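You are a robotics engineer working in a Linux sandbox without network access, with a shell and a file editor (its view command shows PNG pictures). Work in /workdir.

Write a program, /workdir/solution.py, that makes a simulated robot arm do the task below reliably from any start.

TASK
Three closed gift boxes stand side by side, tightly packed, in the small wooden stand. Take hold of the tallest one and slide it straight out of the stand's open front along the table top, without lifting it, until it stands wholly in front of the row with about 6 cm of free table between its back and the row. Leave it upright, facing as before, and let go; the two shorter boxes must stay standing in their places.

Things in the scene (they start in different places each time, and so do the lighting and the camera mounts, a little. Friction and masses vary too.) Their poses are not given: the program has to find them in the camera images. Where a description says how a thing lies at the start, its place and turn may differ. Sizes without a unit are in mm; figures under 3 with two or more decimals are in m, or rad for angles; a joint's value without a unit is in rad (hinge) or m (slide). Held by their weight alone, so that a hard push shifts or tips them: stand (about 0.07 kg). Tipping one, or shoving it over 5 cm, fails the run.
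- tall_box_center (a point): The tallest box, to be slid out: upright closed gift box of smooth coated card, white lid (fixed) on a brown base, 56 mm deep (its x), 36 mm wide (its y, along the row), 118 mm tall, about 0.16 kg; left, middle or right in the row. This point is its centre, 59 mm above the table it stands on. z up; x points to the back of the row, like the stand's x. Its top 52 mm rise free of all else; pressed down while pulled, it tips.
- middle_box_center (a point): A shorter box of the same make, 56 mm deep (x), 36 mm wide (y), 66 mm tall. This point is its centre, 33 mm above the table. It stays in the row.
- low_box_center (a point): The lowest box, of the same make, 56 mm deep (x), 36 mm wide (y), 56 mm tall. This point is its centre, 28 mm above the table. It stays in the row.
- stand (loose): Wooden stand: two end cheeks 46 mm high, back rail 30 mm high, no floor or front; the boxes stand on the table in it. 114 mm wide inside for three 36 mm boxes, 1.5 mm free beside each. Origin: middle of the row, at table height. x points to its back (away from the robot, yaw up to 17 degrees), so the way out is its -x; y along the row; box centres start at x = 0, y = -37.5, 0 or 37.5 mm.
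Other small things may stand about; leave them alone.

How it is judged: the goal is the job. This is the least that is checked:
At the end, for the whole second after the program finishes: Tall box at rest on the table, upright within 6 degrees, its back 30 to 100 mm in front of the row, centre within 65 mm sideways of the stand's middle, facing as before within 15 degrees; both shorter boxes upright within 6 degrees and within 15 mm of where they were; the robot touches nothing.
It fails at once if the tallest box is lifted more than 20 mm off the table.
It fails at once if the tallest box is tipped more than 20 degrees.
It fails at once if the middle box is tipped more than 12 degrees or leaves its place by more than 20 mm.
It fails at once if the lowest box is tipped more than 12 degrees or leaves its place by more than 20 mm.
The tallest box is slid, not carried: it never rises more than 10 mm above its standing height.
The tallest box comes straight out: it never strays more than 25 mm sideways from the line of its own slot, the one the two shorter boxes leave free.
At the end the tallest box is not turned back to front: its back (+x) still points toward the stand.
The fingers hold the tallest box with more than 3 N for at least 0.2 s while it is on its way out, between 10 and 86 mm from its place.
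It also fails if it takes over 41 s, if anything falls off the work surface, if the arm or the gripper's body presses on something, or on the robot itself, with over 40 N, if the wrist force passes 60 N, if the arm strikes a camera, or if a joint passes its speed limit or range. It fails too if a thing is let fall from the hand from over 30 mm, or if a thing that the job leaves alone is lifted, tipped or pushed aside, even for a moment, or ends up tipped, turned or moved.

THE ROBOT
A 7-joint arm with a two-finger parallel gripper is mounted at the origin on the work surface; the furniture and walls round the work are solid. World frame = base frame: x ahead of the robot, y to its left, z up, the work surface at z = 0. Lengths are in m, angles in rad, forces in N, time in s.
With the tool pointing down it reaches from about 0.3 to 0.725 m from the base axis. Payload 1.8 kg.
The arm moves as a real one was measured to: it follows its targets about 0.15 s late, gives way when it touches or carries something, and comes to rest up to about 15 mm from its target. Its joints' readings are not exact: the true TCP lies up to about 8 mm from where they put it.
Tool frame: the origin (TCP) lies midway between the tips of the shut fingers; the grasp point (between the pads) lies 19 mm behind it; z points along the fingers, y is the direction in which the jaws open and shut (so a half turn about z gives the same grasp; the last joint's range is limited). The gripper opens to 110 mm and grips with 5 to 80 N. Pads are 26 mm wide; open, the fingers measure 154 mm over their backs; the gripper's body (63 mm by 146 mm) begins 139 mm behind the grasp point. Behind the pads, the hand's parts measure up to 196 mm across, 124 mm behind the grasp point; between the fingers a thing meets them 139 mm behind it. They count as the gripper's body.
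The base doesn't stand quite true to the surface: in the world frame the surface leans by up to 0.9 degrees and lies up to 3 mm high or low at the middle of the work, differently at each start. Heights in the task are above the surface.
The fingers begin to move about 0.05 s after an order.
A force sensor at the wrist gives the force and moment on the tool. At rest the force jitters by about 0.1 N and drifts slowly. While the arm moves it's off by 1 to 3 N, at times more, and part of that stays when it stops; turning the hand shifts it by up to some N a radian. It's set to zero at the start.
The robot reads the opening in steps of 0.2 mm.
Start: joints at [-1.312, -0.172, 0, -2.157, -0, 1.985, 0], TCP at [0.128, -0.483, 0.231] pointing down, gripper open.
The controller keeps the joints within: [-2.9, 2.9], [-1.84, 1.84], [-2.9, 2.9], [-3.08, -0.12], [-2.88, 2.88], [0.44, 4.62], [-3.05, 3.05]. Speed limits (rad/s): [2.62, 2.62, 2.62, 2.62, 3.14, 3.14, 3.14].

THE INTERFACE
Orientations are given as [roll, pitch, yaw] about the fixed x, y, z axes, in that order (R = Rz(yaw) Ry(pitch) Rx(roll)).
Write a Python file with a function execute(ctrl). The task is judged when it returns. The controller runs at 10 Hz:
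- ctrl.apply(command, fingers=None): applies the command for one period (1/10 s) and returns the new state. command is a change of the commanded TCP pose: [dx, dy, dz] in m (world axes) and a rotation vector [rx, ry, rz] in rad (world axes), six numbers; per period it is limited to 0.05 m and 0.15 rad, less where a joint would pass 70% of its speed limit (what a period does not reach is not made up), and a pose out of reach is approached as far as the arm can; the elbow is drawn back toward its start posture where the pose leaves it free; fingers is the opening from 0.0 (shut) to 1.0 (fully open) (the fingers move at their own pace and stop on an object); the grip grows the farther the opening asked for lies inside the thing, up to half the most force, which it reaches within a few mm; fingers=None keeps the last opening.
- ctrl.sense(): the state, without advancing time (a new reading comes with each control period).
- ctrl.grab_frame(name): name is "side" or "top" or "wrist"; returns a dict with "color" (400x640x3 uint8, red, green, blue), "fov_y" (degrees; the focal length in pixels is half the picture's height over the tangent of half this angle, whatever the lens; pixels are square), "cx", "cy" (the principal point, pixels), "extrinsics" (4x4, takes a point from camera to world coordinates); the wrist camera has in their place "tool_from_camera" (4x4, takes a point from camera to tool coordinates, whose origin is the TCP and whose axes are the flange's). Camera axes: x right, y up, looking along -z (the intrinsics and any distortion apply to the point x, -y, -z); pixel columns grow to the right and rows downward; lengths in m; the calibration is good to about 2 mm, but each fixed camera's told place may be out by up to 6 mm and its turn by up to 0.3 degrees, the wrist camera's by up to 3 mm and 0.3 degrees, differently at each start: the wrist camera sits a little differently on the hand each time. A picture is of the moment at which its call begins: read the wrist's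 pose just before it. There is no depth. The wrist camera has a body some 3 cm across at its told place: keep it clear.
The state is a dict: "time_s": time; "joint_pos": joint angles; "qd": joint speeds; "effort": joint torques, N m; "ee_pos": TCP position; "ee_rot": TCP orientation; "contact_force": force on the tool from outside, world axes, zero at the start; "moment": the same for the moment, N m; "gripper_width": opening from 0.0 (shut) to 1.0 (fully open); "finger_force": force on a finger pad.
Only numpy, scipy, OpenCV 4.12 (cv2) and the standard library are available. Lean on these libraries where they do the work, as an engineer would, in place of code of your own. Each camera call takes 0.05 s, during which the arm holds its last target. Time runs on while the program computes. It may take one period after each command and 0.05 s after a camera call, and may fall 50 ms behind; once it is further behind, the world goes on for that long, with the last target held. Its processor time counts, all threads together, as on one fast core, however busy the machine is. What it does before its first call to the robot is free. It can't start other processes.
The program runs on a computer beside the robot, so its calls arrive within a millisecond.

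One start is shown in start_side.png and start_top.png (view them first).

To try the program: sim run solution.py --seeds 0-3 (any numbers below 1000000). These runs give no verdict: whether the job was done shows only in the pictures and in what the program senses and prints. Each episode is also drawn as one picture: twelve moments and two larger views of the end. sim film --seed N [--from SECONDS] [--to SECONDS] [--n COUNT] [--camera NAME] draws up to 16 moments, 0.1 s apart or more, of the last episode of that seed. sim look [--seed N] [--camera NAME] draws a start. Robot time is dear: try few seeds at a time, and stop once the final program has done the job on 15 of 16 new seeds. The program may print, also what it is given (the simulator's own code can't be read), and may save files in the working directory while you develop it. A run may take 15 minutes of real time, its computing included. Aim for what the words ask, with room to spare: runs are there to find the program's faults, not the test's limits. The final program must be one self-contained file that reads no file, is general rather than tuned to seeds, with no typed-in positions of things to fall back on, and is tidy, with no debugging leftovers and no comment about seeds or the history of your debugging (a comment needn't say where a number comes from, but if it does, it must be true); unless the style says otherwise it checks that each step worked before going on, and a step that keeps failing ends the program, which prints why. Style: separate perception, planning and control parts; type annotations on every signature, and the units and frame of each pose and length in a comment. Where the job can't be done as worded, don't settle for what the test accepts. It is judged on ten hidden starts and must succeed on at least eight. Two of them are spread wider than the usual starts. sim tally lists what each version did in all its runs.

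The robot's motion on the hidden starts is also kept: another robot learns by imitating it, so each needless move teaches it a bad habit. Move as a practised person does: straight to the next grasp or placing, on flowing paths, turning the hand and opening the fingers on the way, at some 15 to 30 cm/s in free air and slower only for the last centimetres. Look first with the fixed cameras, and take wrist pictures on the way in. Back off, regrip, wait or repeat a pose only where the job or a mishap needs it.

View /workdir/start_side.png

View /workdir/start_top.png

```bash
cd /workdir; ls -la; sim --help; sim run --help; sim look --help; sim film --help; python3 -V; nproc
```

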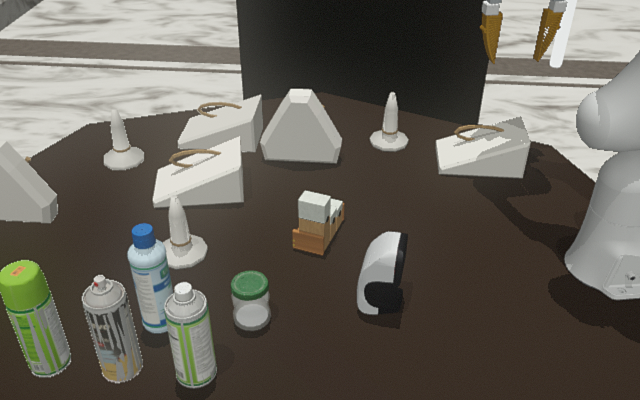

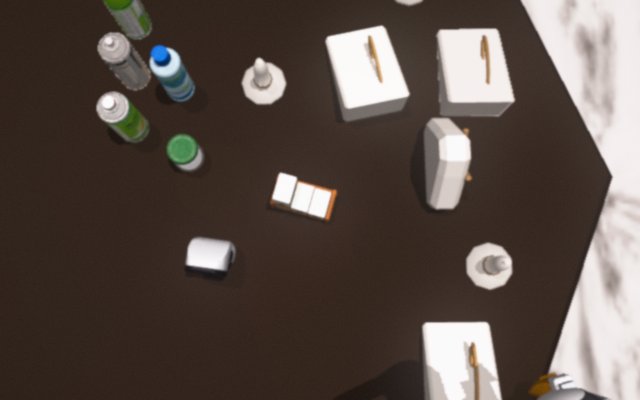

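```text
total 700
drwxr-xr-x  3 agent agent   4096 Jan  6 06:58 .
drwxr-xr-x 23 root  root    4096 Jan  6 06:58 ..
drwxr-xr-x  2 agent agent   4096 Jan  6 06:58 pics
-rw-r--r--  1 agent agent 371743 Jan  1  1970 start_side.png
-rw-r--r--  1 agent agent 328810 Jan  1  1970 start_top.png
usage: sim [-h] {run,look,film,tally} ...

positional arguments:
  {run,look,film,tally}

options:
  -h, --help            show this help message and exit
usage: sim run [-h] [--seeds SEEDS] [--film] program

positional arguments:
  program

options:
  -h, --help     show this help message and exit
  --seeds SEEDS
  --film
usage: sim look [-h] [--seed SEED] [--camera CAMERA]

options:
  -h, --help       show this help message and exit
  --seed SEED
  --camera CAMERA
usage: sim film [-h] [--seed SEED] [--from START] [--to STOP] [--n N]
                [--camera CAMERA]

options:
  -h, --help       show this help message and exit
  --seed SEED
  --from START
  --to STOP
  --n N
  --camera CAMERA
Python 3.13.15
4
```

```bash
cd /workdir; for s in 1 2 3 4 5 6; do sim look --seed $s; done; sim look --seed 1 --camera wrist; ls pics; sim tally
```

```text
picture: /workdir/pics/look_1.png
picture: /workdir/pics/look_2.png
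picture: /workdir/pics/look_3.png
picture: /workdir/pics/look_4.png
picture: /workdir/pics/look_5.png
picture: /workdir/pics/look_6.png
picture: /workdir/pics/look_7.png
look_1.png
look_2.png
look_3.png
look_4.png
look_5.png
look_6.png
look_7.png
no runs yet
```

```bash
cd /workdir; python3 -c "
import cv2,numpy as np
I=[cv2.imread(f'pics/look_{i}.png') for i in range(1,8)]
print([i.shape for i in I])
cv2.imwrite('m.png',np.vstack([np.hstack(I[i:i+2]) for i in (0,2,4)]))"
```

View /workdir/m.png

View /workdir/pics/look_7.png

```text
[(400, 640, 3), (400, 640, 3), (400, 640, 3), (400, 640, 3), (400, 640, 3), (400, 640, 3), (400, 640, 3)]
```

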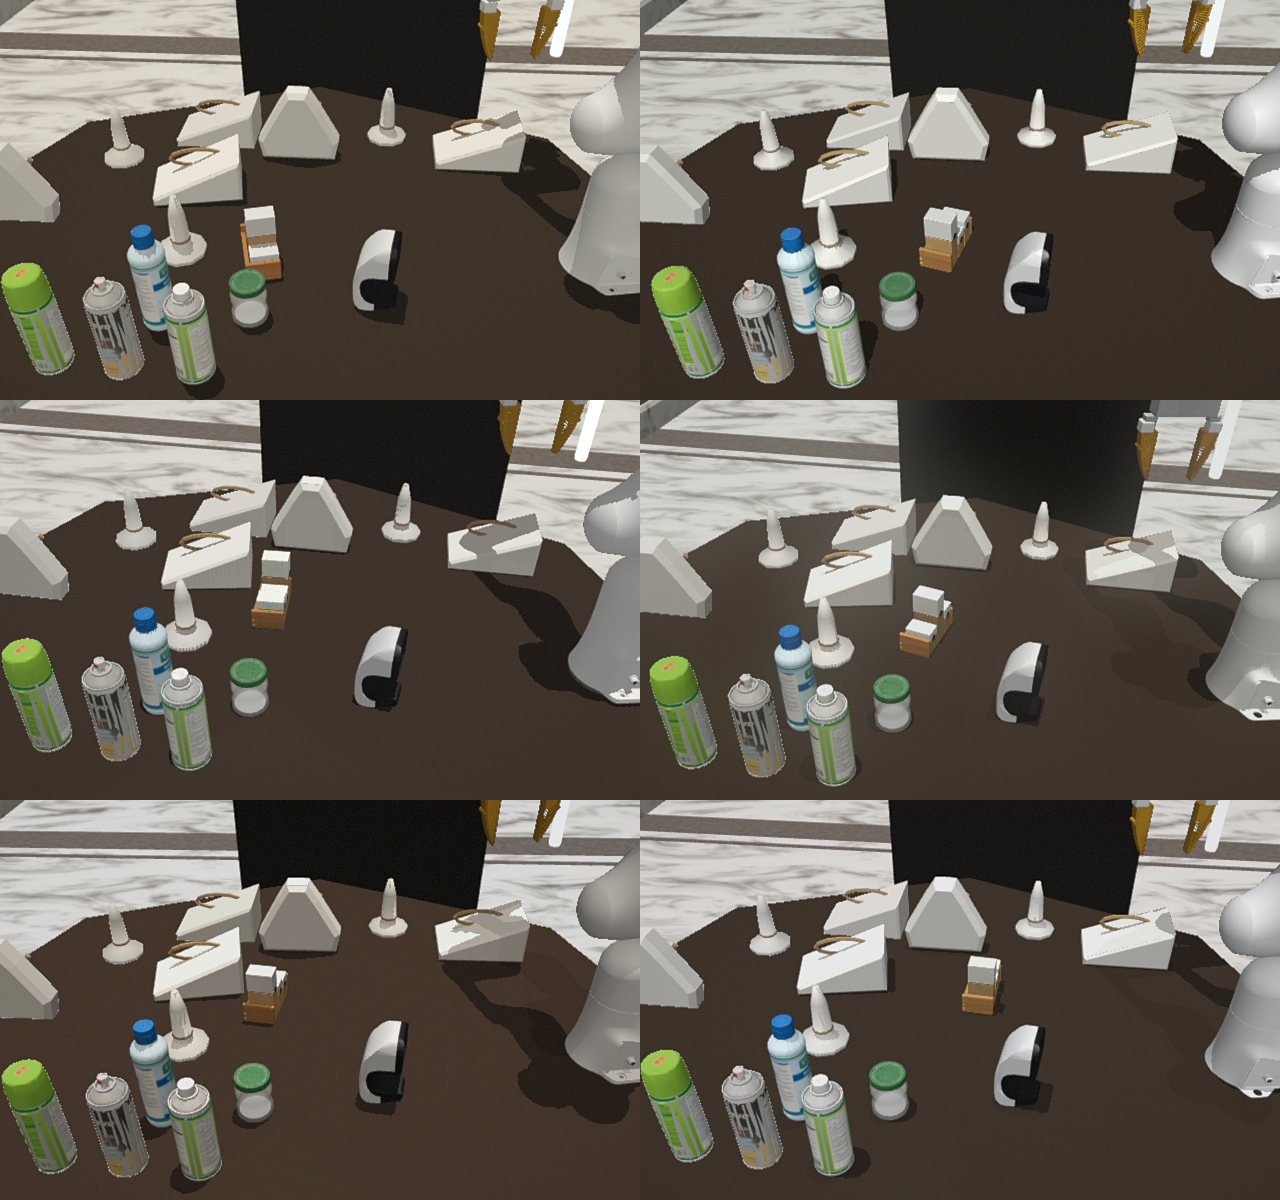

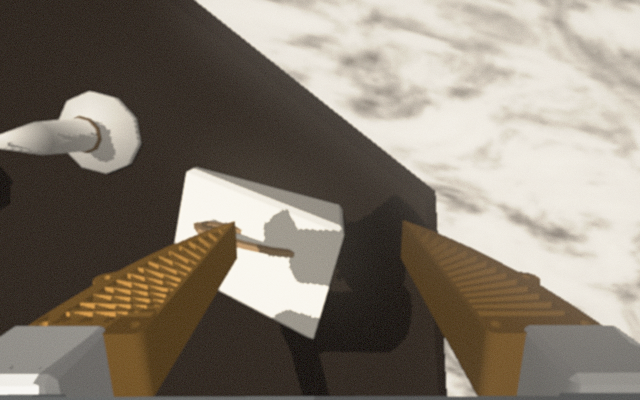

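```bash
cd /workdir; mkdir -p data; cat > dump.py <<'E'
import pickle, os, numpy as np
def execute(ctrl):
    s=ctrl.sense()
    f={n:ctrl.grab_frame(n) for n in ("side","top","wrist")}
    k=len(os.listdir('/workdir/data'))
    import time
    pickle.dump((s,f),open(f'/workdir/data/d_{time.time_ns()}_{int(f["top"]["color"].sum())}.pkl','wb'))
    np.set_printoptions(precision=4,suppress=True)
    print(s)
    for n in f: print(n,{k:v for k,v in f[n].items() if k!='color'})
E
sim run dump.py --seeds 0-1; ls data; sim tally
```

```text
seed 0: ran (1.45 s)
  peaks (forces smoothed over 0.04 s; joint_speed as a share of its limit): {'wrist_N': 0.06, 'joint_speed': 0.0}
  printed:
    {'time_s': 0.0, 'joint_pos': array([-1.312 , -0.1683,  0.    , -2.1559, -0.    ,  1.9854,  0.    ]), 'qd': array([-0.0019, -0.0004, -0.0013,  0.    ,  0.0006,  0.0027,  0.0005]), 'effort': array([ -0.0743, -27.4992,  -0.2117,  25.5163,   0.7585,   2.7114,
            -0.0441]), 'ee_pos': array([ 0.128 , -0.4835,  0.2299]), 'ee_rot': array([ 3.1416,  0.0022, -1.312 ]), 'contact_force': array([0., 0., 0.]), 'moment': array([-0.0032, -0.0021, -0.0048]), 'finger_force': 0.0, 'gripper_width': 1.0007239819004525}
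    side {'fov_y': 35.16910749428761, 'cx': 320.44336146249486, 'cy': 198.64210990811057, 'extrinsics': array([[-0.995 ,  0.0497, -0.0869,  0.4486],
           [-0.0995, -0.5869,  0.8035,  0.9774],
           [-0.0111,  0.8082,  0.5889,  0.8513],
           [ 0.    ,  0.    ,  0.    ,  1.    ]])}
    top {'fov_y': 35.732649960216875, 'cx': 306.77589931363764, 'cy': 195.64135317910458, 'extrinsics': array([[ 0.0026,  0.9852, -0.1715,  0.3584],
           [-1.    ,  0.0015, -0.0064, -0.071 ],
           [-0.006 ,  0.1715,  0.9852,  1.364 ],
           [ 0.    ,  0.    ,  0.    ,  1.    ]])}
    wrist {'fov_y': 59.59315499979472, 'cx': 323.0210757108513, 'cy': 200.89722953359473, 'tool_from_camera': array([[ 0.0002,  0.9717,  0.2362,  0.0782],
           [ 1.    , -0.0002, -0.0002,  0.001 ],
           [-0.0002,  0.2362, -0.9717, -0.222 ],
           [ 0.    ,  0.    ,  0.    ,  1.    ]])}
seed 1: ran (1.45 s)
  peaks (forces smoothed over 0.04 s; joint_speed as a share of its limit): {'wrist_N': 0.05, 'joint_speed': 0.0}
  printed:
    {'time_s': 0.0, 'joint_pos': array([-1.312 , -0.1683, -0.    , -2.1559,  0.    ,  1.9854, -0.    ]), 'qd': array([-0.0017,  0.0004,  0.0015,  0.0019,  0.0009,  0.0013,  0.001 ]), 'effort': array([  0.3223, -27.6371,   0.2613,  25.511 ,   0.8065,   2.7032,
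            -0.0451]), 'ee_pos': array([ 0.128 , -0.4835,  0.2299]), 'ee_rot': array([-3.1416,  0.0022, -1.312 ]), 'contact_force': array([0., 0., 0.]), 'moment': array([ 0.0047, -0.0108,  0.0032]), 'finger_force': 0.0, 'gripper_width': 1.0007239819004525}
    side {'fov_y': 35.16910749428761, 'cx': 320.44336146249486, 'cy': 198.64210990811057, 'extrinsics': array([[-0.9965,  0.0543, -0.0628,  0.4766],
           [-0.0828, -0.5922,  0.8015,  0.9902],
           [ 0.0063,  0.804 ,  0.5946,  0.8632],
           [ 0.    ,  0.    ,  0.    ,  1.    ]])}
    top {'fov_y': 35.732649960216875, 'cx': 306.77589931363764, 'cy': 195.64135317910458, 'extrinsics': array([[-0.0191,  0.9906, -0.1352,  0.3747],
           [-0.9998, -0.0182,  0.0075, -0.0692],
           [ 0.005 ,  0.1353,  0.9908,  1.3591],
           [ 0.    ,  0.    ,  0.    ,  1.    ]])}
    wrist {'fov_y': 59.59315499979472, 'cx': 323.0210757108513, 'cy': 200.89722953359473, 'tool_from_camera': array([[ 0.0002,  0.9717,  0.2362,  0.0782],
           [ 1.    , -0.0002, -0.0002,  0.001 ],
           [-0.0002,  0.2362, -0.9717, -0.222 ],
           [ 0.    ,  0.    ,  0.    ,  1.    ]])}
2 run
d_1799218744635800621_59529917.pkl
d_1799218745349714012_60349758.pkl
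version 1, dump.py: 2 runs, on seeds 0-1; peak wrist force 0 N, highest fall 0 mm, largest shift of a thing to be left alone 0 mm
The program as it stands hasn't run.
```

```bash
cd /workdir; sed -i '/print/d' dump.py; sim run dump.py --seeds 2-7 | grep -c ran; cat > v.py <<'E'
import pickle,glob,cv2,numpy as np
def proj(f,P):
    T=np.linalg.inv(f['extrinsics']);p=T[:3,:3]@P+T[:3,3];F=200/np.tan(np.radians(f['fov_y']/2))
    return np.array([f['cx']+F*p[0]/-p[2],f['cy']+F*-p[1]/-p[2]])
rows=[]
for n in sorted(glob.glob('data/*')):
    s,f=pickle.load(open(n,'rb'));r=[]
    for c in('top','side'):
        u=proj(f[c],np.array([.56,-.04,.05])).astype(int)
        r.append(cv2.resize(f[c]['color'][u[1]-75:u[1]+75,u[0]-75:u[0]+75,::-1],None,fx=3,fy=3,interpolation=cv2.INTER_CUBIC))
    rows.append(np.hstack(r))
cv2.imwrite('m.png',np.vstack([np.hstack(rows[i:i+2]) for i in range(0,8,2)]))
E
python3 v.py
```

View /workdir/m.png

```text
6
```

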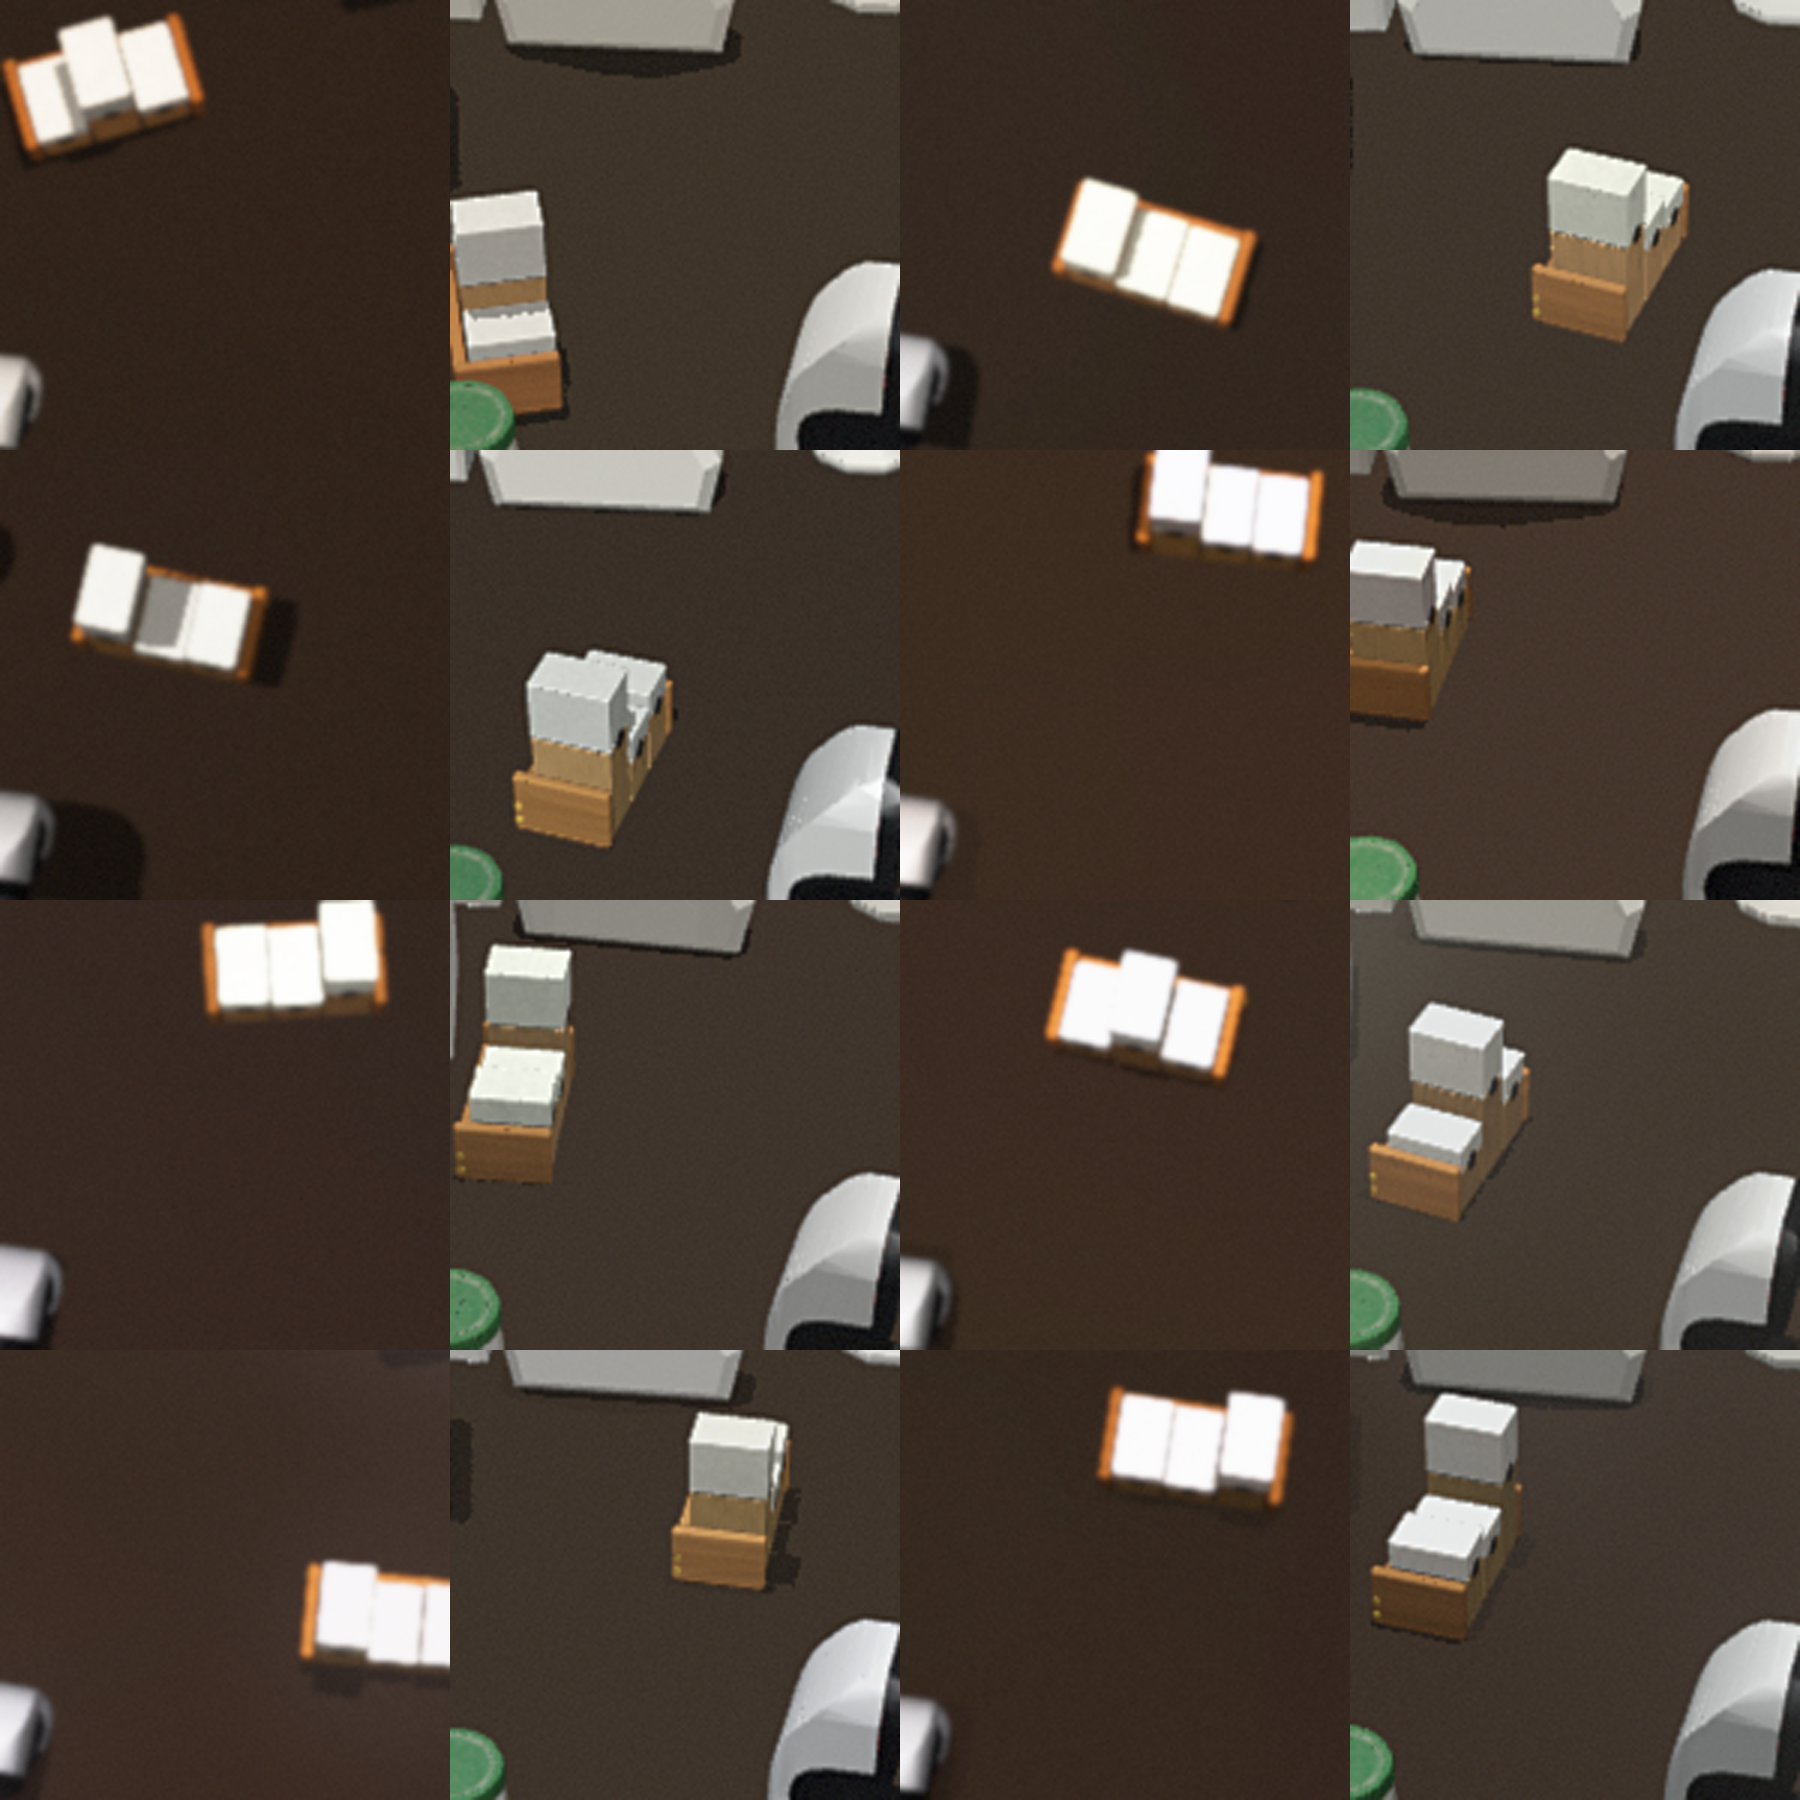

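```bash
cd /workdir; cat > v2.py <<'E'
import pickle,glob,cv2,numpy as np
rows=[]
def mat(im):
    r,g,b=cv2.split(im.astype(np.float32))
    sat=(r-b)/(r+1)
    white=np.clip((b-60)/50,0,1)*np.clip((0.45-np.abs(sat))/0.2,0,1)
    wood=np.clip((r-b-30)/30,0,1)*np.clip((sat-0.3)/0.15,0,1)
    return np.dstack([white,white*0,wood])
for n in sorted(glob.glob('data/*'))[2:8]:
    s,f=pickle.load(open(n,'rb'))
    rows.append(np.hstack([(mat(f[c]['color'])*255).astype(np.uint8) for c in('top','side')]))
    print(np.median(f['top']['color'],axis=(0,1)),np.median(f['side']['color'][200:],axis=(0,1)))
cv2.imwrite('m.png',np.vstack(rows[:4]))
E
python3 v2.py
```

View /workdir/m.png

```text
[49. 36. 27.] [57. 47. 39.]
[59. 43. 32.] [68. 53. 43.]
[53. 39. 33.] [62. 52. 43.]
[58. 42. 33.] [66. 56. 46.]
[59. 45. 37.] [61. 51. 42.]
[52. 39. 31.] [60. 49. 42.]
```

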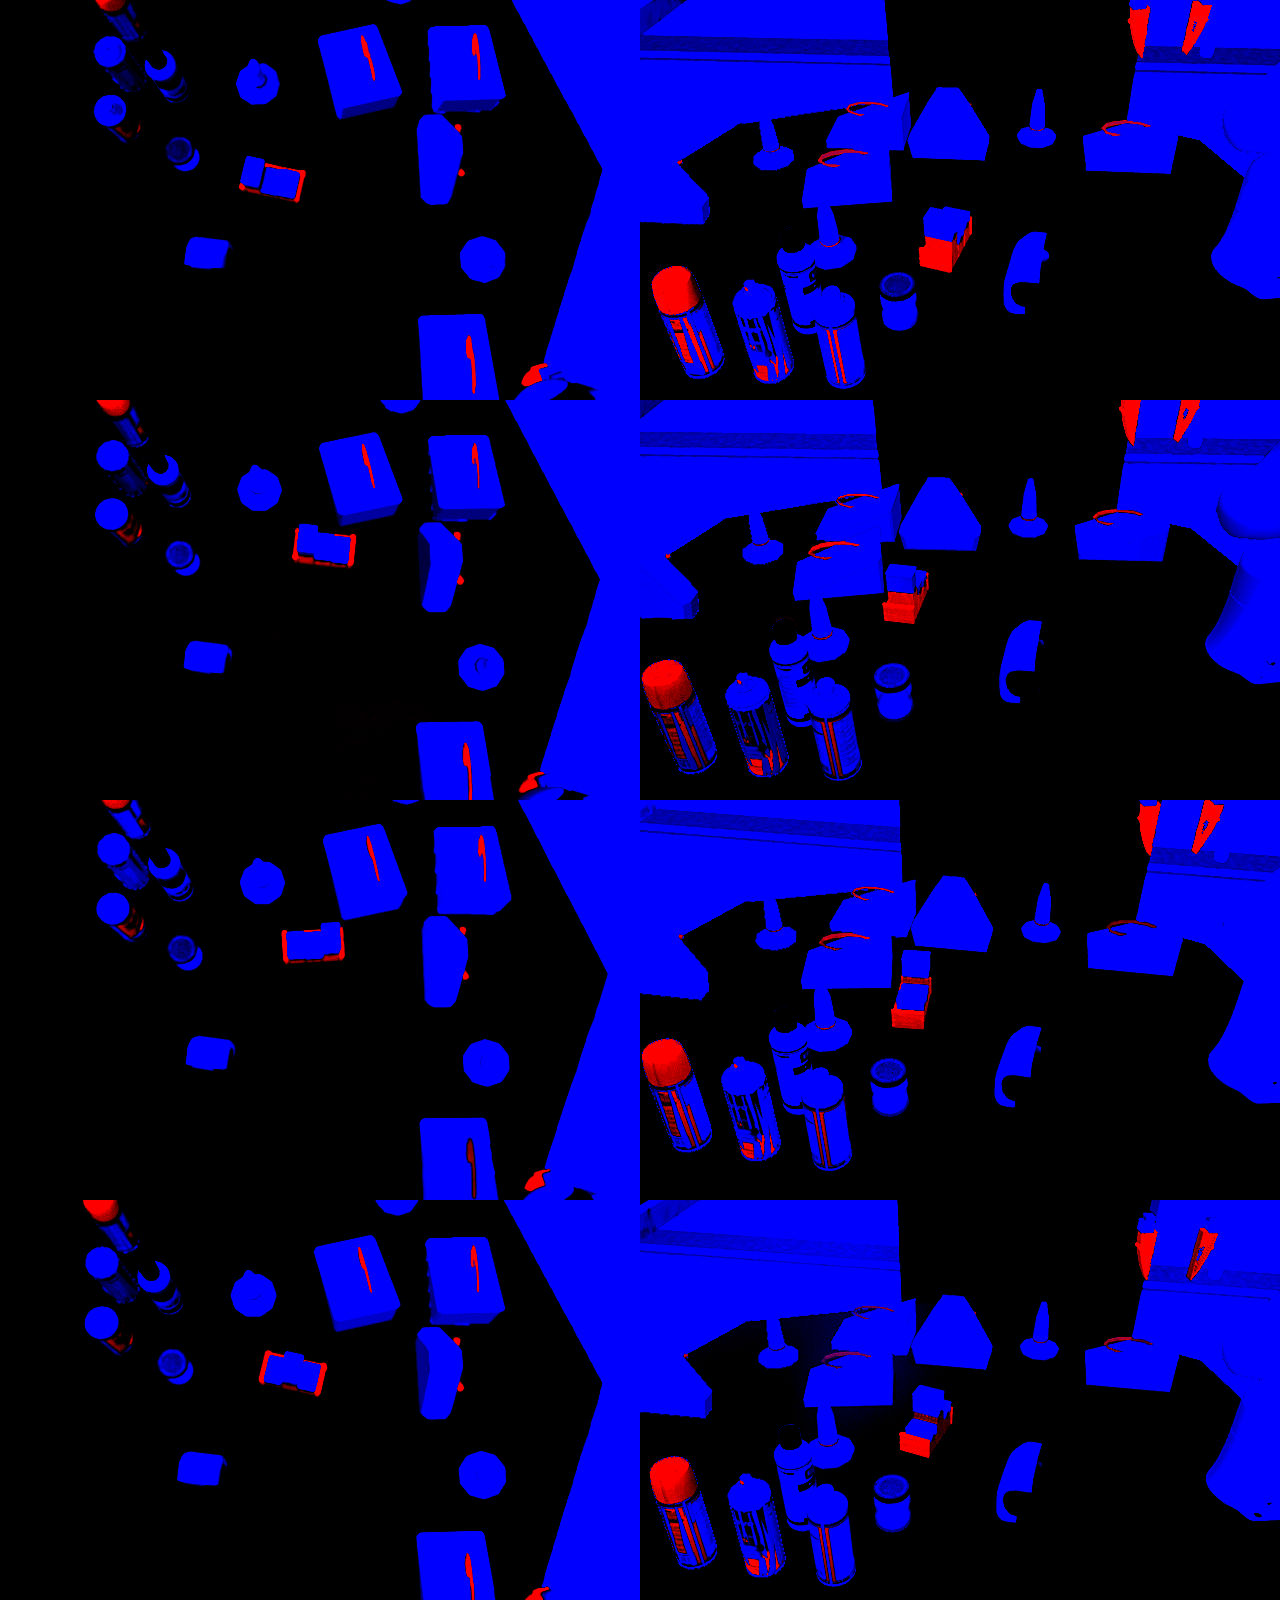

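```bash
cd /workdir; cat > perc.py <<'E'
from __future__ import annotations
import itertools
from dataclasses import dataclass, replace
from typing import Any
import cv2, numpy as np
from scipy.optimize import least_squares
from scipy.spatial.transform import Rotation
Array=np.ndarray
BOX_DEPTH,BOX_WIDTH,PITCH=.056,.036,.0375
TALL,MIDDLE,LOW=.118,.066,.056
LID={TALL:.045,MIDDLE:.025,LOW:.021}
CHEEK=(-.028,.037,.057,.065,.046)
RAIL=(.029,.037,.030)
CORNERS=np.array(list(itertools.product((0,1),repeat=3)))
@dataclass(frozen=True)
class Camera:
    pose:Array; focal:float; centre:Array
    def project(s,P):
        p=(P-s.pose[:3,3])@s.pose[:3,:3]
        return s.centre+s.focal*p[...,:2]*(1,-1)/-p[...,2:]
def camera(f,pose):
    return Camera(pose,f['color'].shape[0]/2/np.tan(np.radians(f['fov_y']/2)),np.array([f['cx'],f['cy']]))
def materials(im):
    r,g,b=cv2.split(im.astype(np.float32))
    sat=(r-b)/(r+1)
    white=np.clip((b-65)/50,0,1)*np.clip((0.45-np.abs(sat))/0.2,0,1)
    wood=np.clip((r-b-30)/30,0,1)*np.clip((sat-0.3)/0.15,0,1)
    return np.dstack([white,wood])
def rz(a): return np.array([[np.cos(a),-np.sin(a),0],[np.sin(a),np.cos(a),0],[0,0,1]])
def parts(order,eye):
    out=[]
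    for y,h in zip((-PITCH,0,PITCH),order):
        lo=(-BOX_DEPTH/2,y-BOX_WIDTH/2);hi=(BOX_DEPTH/2,y+BOX_WIDTH/2)
        out+=[((*lo,0),(*hi,h-LID[h]),1),((*lo,h-LID[h]),(*hi,h),0)]
    for s in(-1,1): out.append(((CHEEK[0],s*CHEEK[2],0),(CHEEK[1],s*CHEEK[3],CHEEK[4]),1))
    out.sort(key=lambda p:-abs((p[0][1]+p[1][1])/2-eye[1]))
    out.insert(0,((RAIL[0],-.057,0),(RAIL[1],.057,RAIL[2]),1))
    return np.array([np.where(CORNERS,p[1],p[0]) for p in out]),[p[2] for p in out]
def render(cam,pts,mats,p,org,size,S=4):
    uv=cam.project(pts@rz(p[2]).T+(p[0],p[1],0))
    uv=np.round(((uv-org+.5)*S-.5)*16).astype(np.int32)
    im=np.zeros((size[1]*S,size[0]*S,2),np.uint8)
    for q,m in zip(uv,mats): cv2.fillConvexPoly(im,cv2.convexHull(q),(255,0) if m==0 else (0,255),shift=4)
    return cv2.resize(im,size,interpolation=cv2.INTER_AREA).astype(np.float32)/255
def search(cam,mat):
    res=.002;x0,y0=.2,-.5;nx,ny=350,500
    gx,gy=np.meshgrid(x0+res*np.arange(nx),y0+res*np.arange(ny))
    uv=cam.project(np.dstack([gx,gy,np.full_like(gx,LOW)])).astype(np.float32)
    plan=cv2.remap(mat,uv,None,cv2.INTER_LINEAR)
    best=[]
    tx,ty=np.meshgrid(res*np.arange(-30,31),res*np.arange(-45,46))
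    for yaw in np.radians(np.arange(-30,31,7.5)):
        u=np.abs(tx*np.cos(yaw)+ty*np.sin(yaw));v=np.abs(-tx*np.sin(yaw)+ty*np.cos(yaw))
        lids=(u<.028)&(v<.056);cheek=(u<.03)&(v>.057)&(v<.066);ring=(u<.045)&(v<.078)&~lids
        t=np.dstack([lids/lids.sum()-ring/ring.sum(),cheek/cheek.sum()-lids/lids.sum()]).astype(np.float32)
        _,sc,_,(i,j)=cv2.minMaxLoc(cv2.matchTemplate(plan,t,cv2.TM_CCORR))
        best.append((sc,x0+res*(i+30),y0+res*(j+45),yaw))
    return max(best)
def fit(cam,mat,order,p0):
    eye=rz(-p0[2])@(cam.pose[:3,3]-(p0[0],p0[1],0))
    pts,mats=parts(order,eye)
    c=cam.project(np.array([p0[0],p0[1],.055]));org=np.round(c).astype(int)-48;size=(96,96)
    obs=cv2.warpAffine(mat,np.float32([[1,0,-org[0]],[0,1,-org[1]]]),size)
    p=np.array(p0,float)
    for sig in(3,3,1.5,1.5,1):
        B=lambda a:cv2.GaussianBlur(a,(0,0),sig).ravel()
        R=lambda q:B(render(cam,pts,mats,q,org,size,3))
        r0=R(p);st=np.array([.002,.002,.04])
        J=np.stack([R(p+d)-r0 for d in np.diag(st)],1)
        p=p+st*np.linalg.lstsq(J.T@J,J.T@(B(obs)-r0),rcond=None)[0]
    m=render(cam,pts,mats,p,org,size)
    return p,float(((m-obs)**2).sum()),float((m**2).sum()),m,obs
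if __name__=='__main__':
    import pickle,glob,time
    np.set_printoptions(precision=4,suppress=True);rows=[]
    for n in sorted(glob.glob('data/*')):
        s,f=pickle.load(open(n,'rb'));t=time.process_time()
        V=[(camera(f[c],f[c]['extrinsics']),materials(f[c]['color'])) for c in('top','side')]
        b=search(*V[0]);t1=time.process_time()
        R=sorted([(sum(r[1] for r in rs),o,rs) for o in itertools.permutations((TALL,MIDDLE,LOW)) for rs in [[fit(*v,o,b[1:]) for v in V]]],key=lambda a:a[0])
        print(np.array(b),round(t1-t,2),round(time.process_time()-t1,2))
        for c,o,rs in R[:3]: print('  ',o,round(c),[(r[0],round(r[1]),round(r[2])) for r in rs])
        rows.append(np.hstack([np.dstack([a[...,0],a[...,0]*0,a[...,1]]) for r in R[0][2] for a in r[3:]]))
    cv2.imwrite('m.png',cv2.resize(np.vstack([np.hstack(rows[i:i+2]) for i in range(0,8,2)])*255,None,fx=2,fy=2))
E
python3 perc.py
```

View /workdir/m.png

```text
[1.742  0.668  0.048  0.2618] 0.11 0.08
   (0.066, 0.118, 0.056) 926 [(array([0.6674, 0.0477, 0.2747]), 225, 1989), (array([0.6693, 0.0401, 0.2845]), 701, 2465)]
   (0.056, 0.118, 0.066) 1207 [(array([0.6677, 0.0474, 0.2987]), 286, 1987), (array([0.6689, 0.042 , 0.283 ]), 921, 2470)]
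   (0.118, 0.066, 0.056) 2179 [(array([0.6679, 0.0482, 0.2459]), 601, 2003), (array([0.6681, 0.0436, 0.2837]), 1577, 2772)]
[ 1.5086  0.54   -0.058  -0.2618] 0.09 0.07
   (0.056, 0.066, 0.118) 579 [(array([ 0.5395, -0.0586, -0.2912]), 230, 1842), (array([ 0.5327, -0.0511, -0.285 ]), 349, 2377)]
   (0.066, 0.056, 0.118) 744 [(array([ 0.5395, -0.0586, -0.3001]), 264, 1848), (array([ 0.533 , -0.05  , -0.2788]), 480, 2446)]
   (0.056, 0.118, 0.066) 2446 [(array([ 0.5407, -0.056 , -0.3064]), 596, 1855), (array([ 0.5377, -0.0536, -0.2175]), 1850, 2455)]
[ 1.2066  0.606   0.     -0.2618] 0.09 0.07
   (0.066, 0.056, 0.118) 417 [(array([ 0.6081,  0.0021, -0.2503]), 230, 1891), (array([ 0.609 ,  0.0117, -0.2249]), 187, 2596)]
   (0.056, 0.066, 0.118) 522 [(array([ 0.6083,  0.002 , -0.2398]), 271, 1890), (array([ 0.609 ,  0.0102, -0.2193]), 252, 2479)]
   (0.056, 0.118, 0.066) 2375 [(array([ 0.6108,  0.0054, -0.2791]), 815, 1859), (array([ 0.6115,  0.006 , -0.1836]), 1560, 2607)]
[ 1.5983  0.686  -0.118  -0.1309] 0.09 0.07
   (0.056, 0.066, 0.118) 3067 [(array([ 0.6861, -0.1179, -0.1347]), 874, 1889), (array([ 0.6902, -0.1173, -0.0536]), 2193, 2015)]
   (0.066, 0.056, 0.118) 3182 [(array([ 0.6864, -0.1178, -0.1437]), 945, 1887), (array([ 0.6908, -0.1171, -0.0378]), 2237, 2022)]
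   (0.056, 0.118, 0.066) 4454 [(array([ 0.6874, -0.1163, -0.1703]), 1280, 1902), (array([ 0.6966, -0.1197,  0.0649]), 3174, 2033)]
[ 1.5049  0.682  -0.09    0.    ] 0.09 0.07
   (0.118, 0.056, 0.066) 2544 [(array([ 0.6811, -0.0888,  0.0553]), 859, 1911), (array([ 0.6812, -0.092 ,  0.0533]), 1685, 2346)]
   (0.118, 0.066, 0.056) 2735 [(array([ 0.6812, -0.0887,  0.0466]), 928, 1913), (array([ 0.6811, -0.09  ,  0.0504]), 1807, 2350)]
   (0.056, 0.118, 0.066) 3846 [(array([ 0.683 , -0.0892,  0.1205]), 1382, 1922), (array([ 0.6818, -0.0952,  0.0937]), 2464, 2057)]
[ 1.7781  0.642  -0.054  -0.2618] 0.09 0.07
   (0.066, 0.118, 0.056) 1147 [(array([ 0.6421, -0.0535, -0.2467]), 300, 1932), (array([ 0.6495, -0.0519, -0.1748]), 847, 2424)]
   (0.056, 0.118, 0.066) 1276 [(array([ 0.6421, -0.0539, -0.2288]), 338, 1930), (array([ 0.6498, -0.05  , -0.1308]), 938, 2369)]
   (0.118, 0.066, 0.056) 2106 [(array([ 0.6426, -0.0536, -0.2749]), 608, 1949), (array([ 0.6532, -0.0467, -0.0774]), 1498, 2541)]
[ 1.7548  0.53   -0.162  -0.1309] 0.08 0.07
   (0.066, 0.056, 0.118) 1628 [(array([ 0.5307, -0.1622, -0.0735]), 263, 1809), (array([ 0.5292, -0.1619, -0.057 ]), 1365, 1718)]
   (0.056, 0.066, 0.118) 1691 [(array([ 0.5307, -0.1624, -0.0641]), 305, 1814), (array([ 0.5294, -0.1621, -0.0478]), 1385, 1696)]
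   (0.118, 0.066, 0.056) 2702 [(array([ 0.531 , -0.1602, -0.1685]), 544, 1795), (array([ 0.5381, -0.1743,  0.109 ]), 2158, 2080)]
[ 1.6098  0.656  -0.09   -0.1309] 0.08 0.07
   (0.118, 0.056, 0.066) 1875 [(array([ 0.6554, -0.0892, -0.1403]), 426, 1975), (array([ 0.6551, -0.0916, -0.1089]), 1449, 2618)]
   (0.118, 0.066, 0.056) 2075 [(array([ 0.6556, -0.0891, -0.1508]), 517, 1987), (array([ 0.6554, -0.0904, -0.1102]), 1558, 2617)]
   (0.056, 0.118, 0.066) 3077 [(array([ 0.6578, -0.0893, -0.0384]), 888, 1984), (array([ 0.6566, -0.0985,  0.0369]), 2189, 2174)]
[ WARN:0@1.772] global loadsave.cpp:1063 imwrite_ Unsupported depth image for selected encoder is fallbacked to CV_8U.
```

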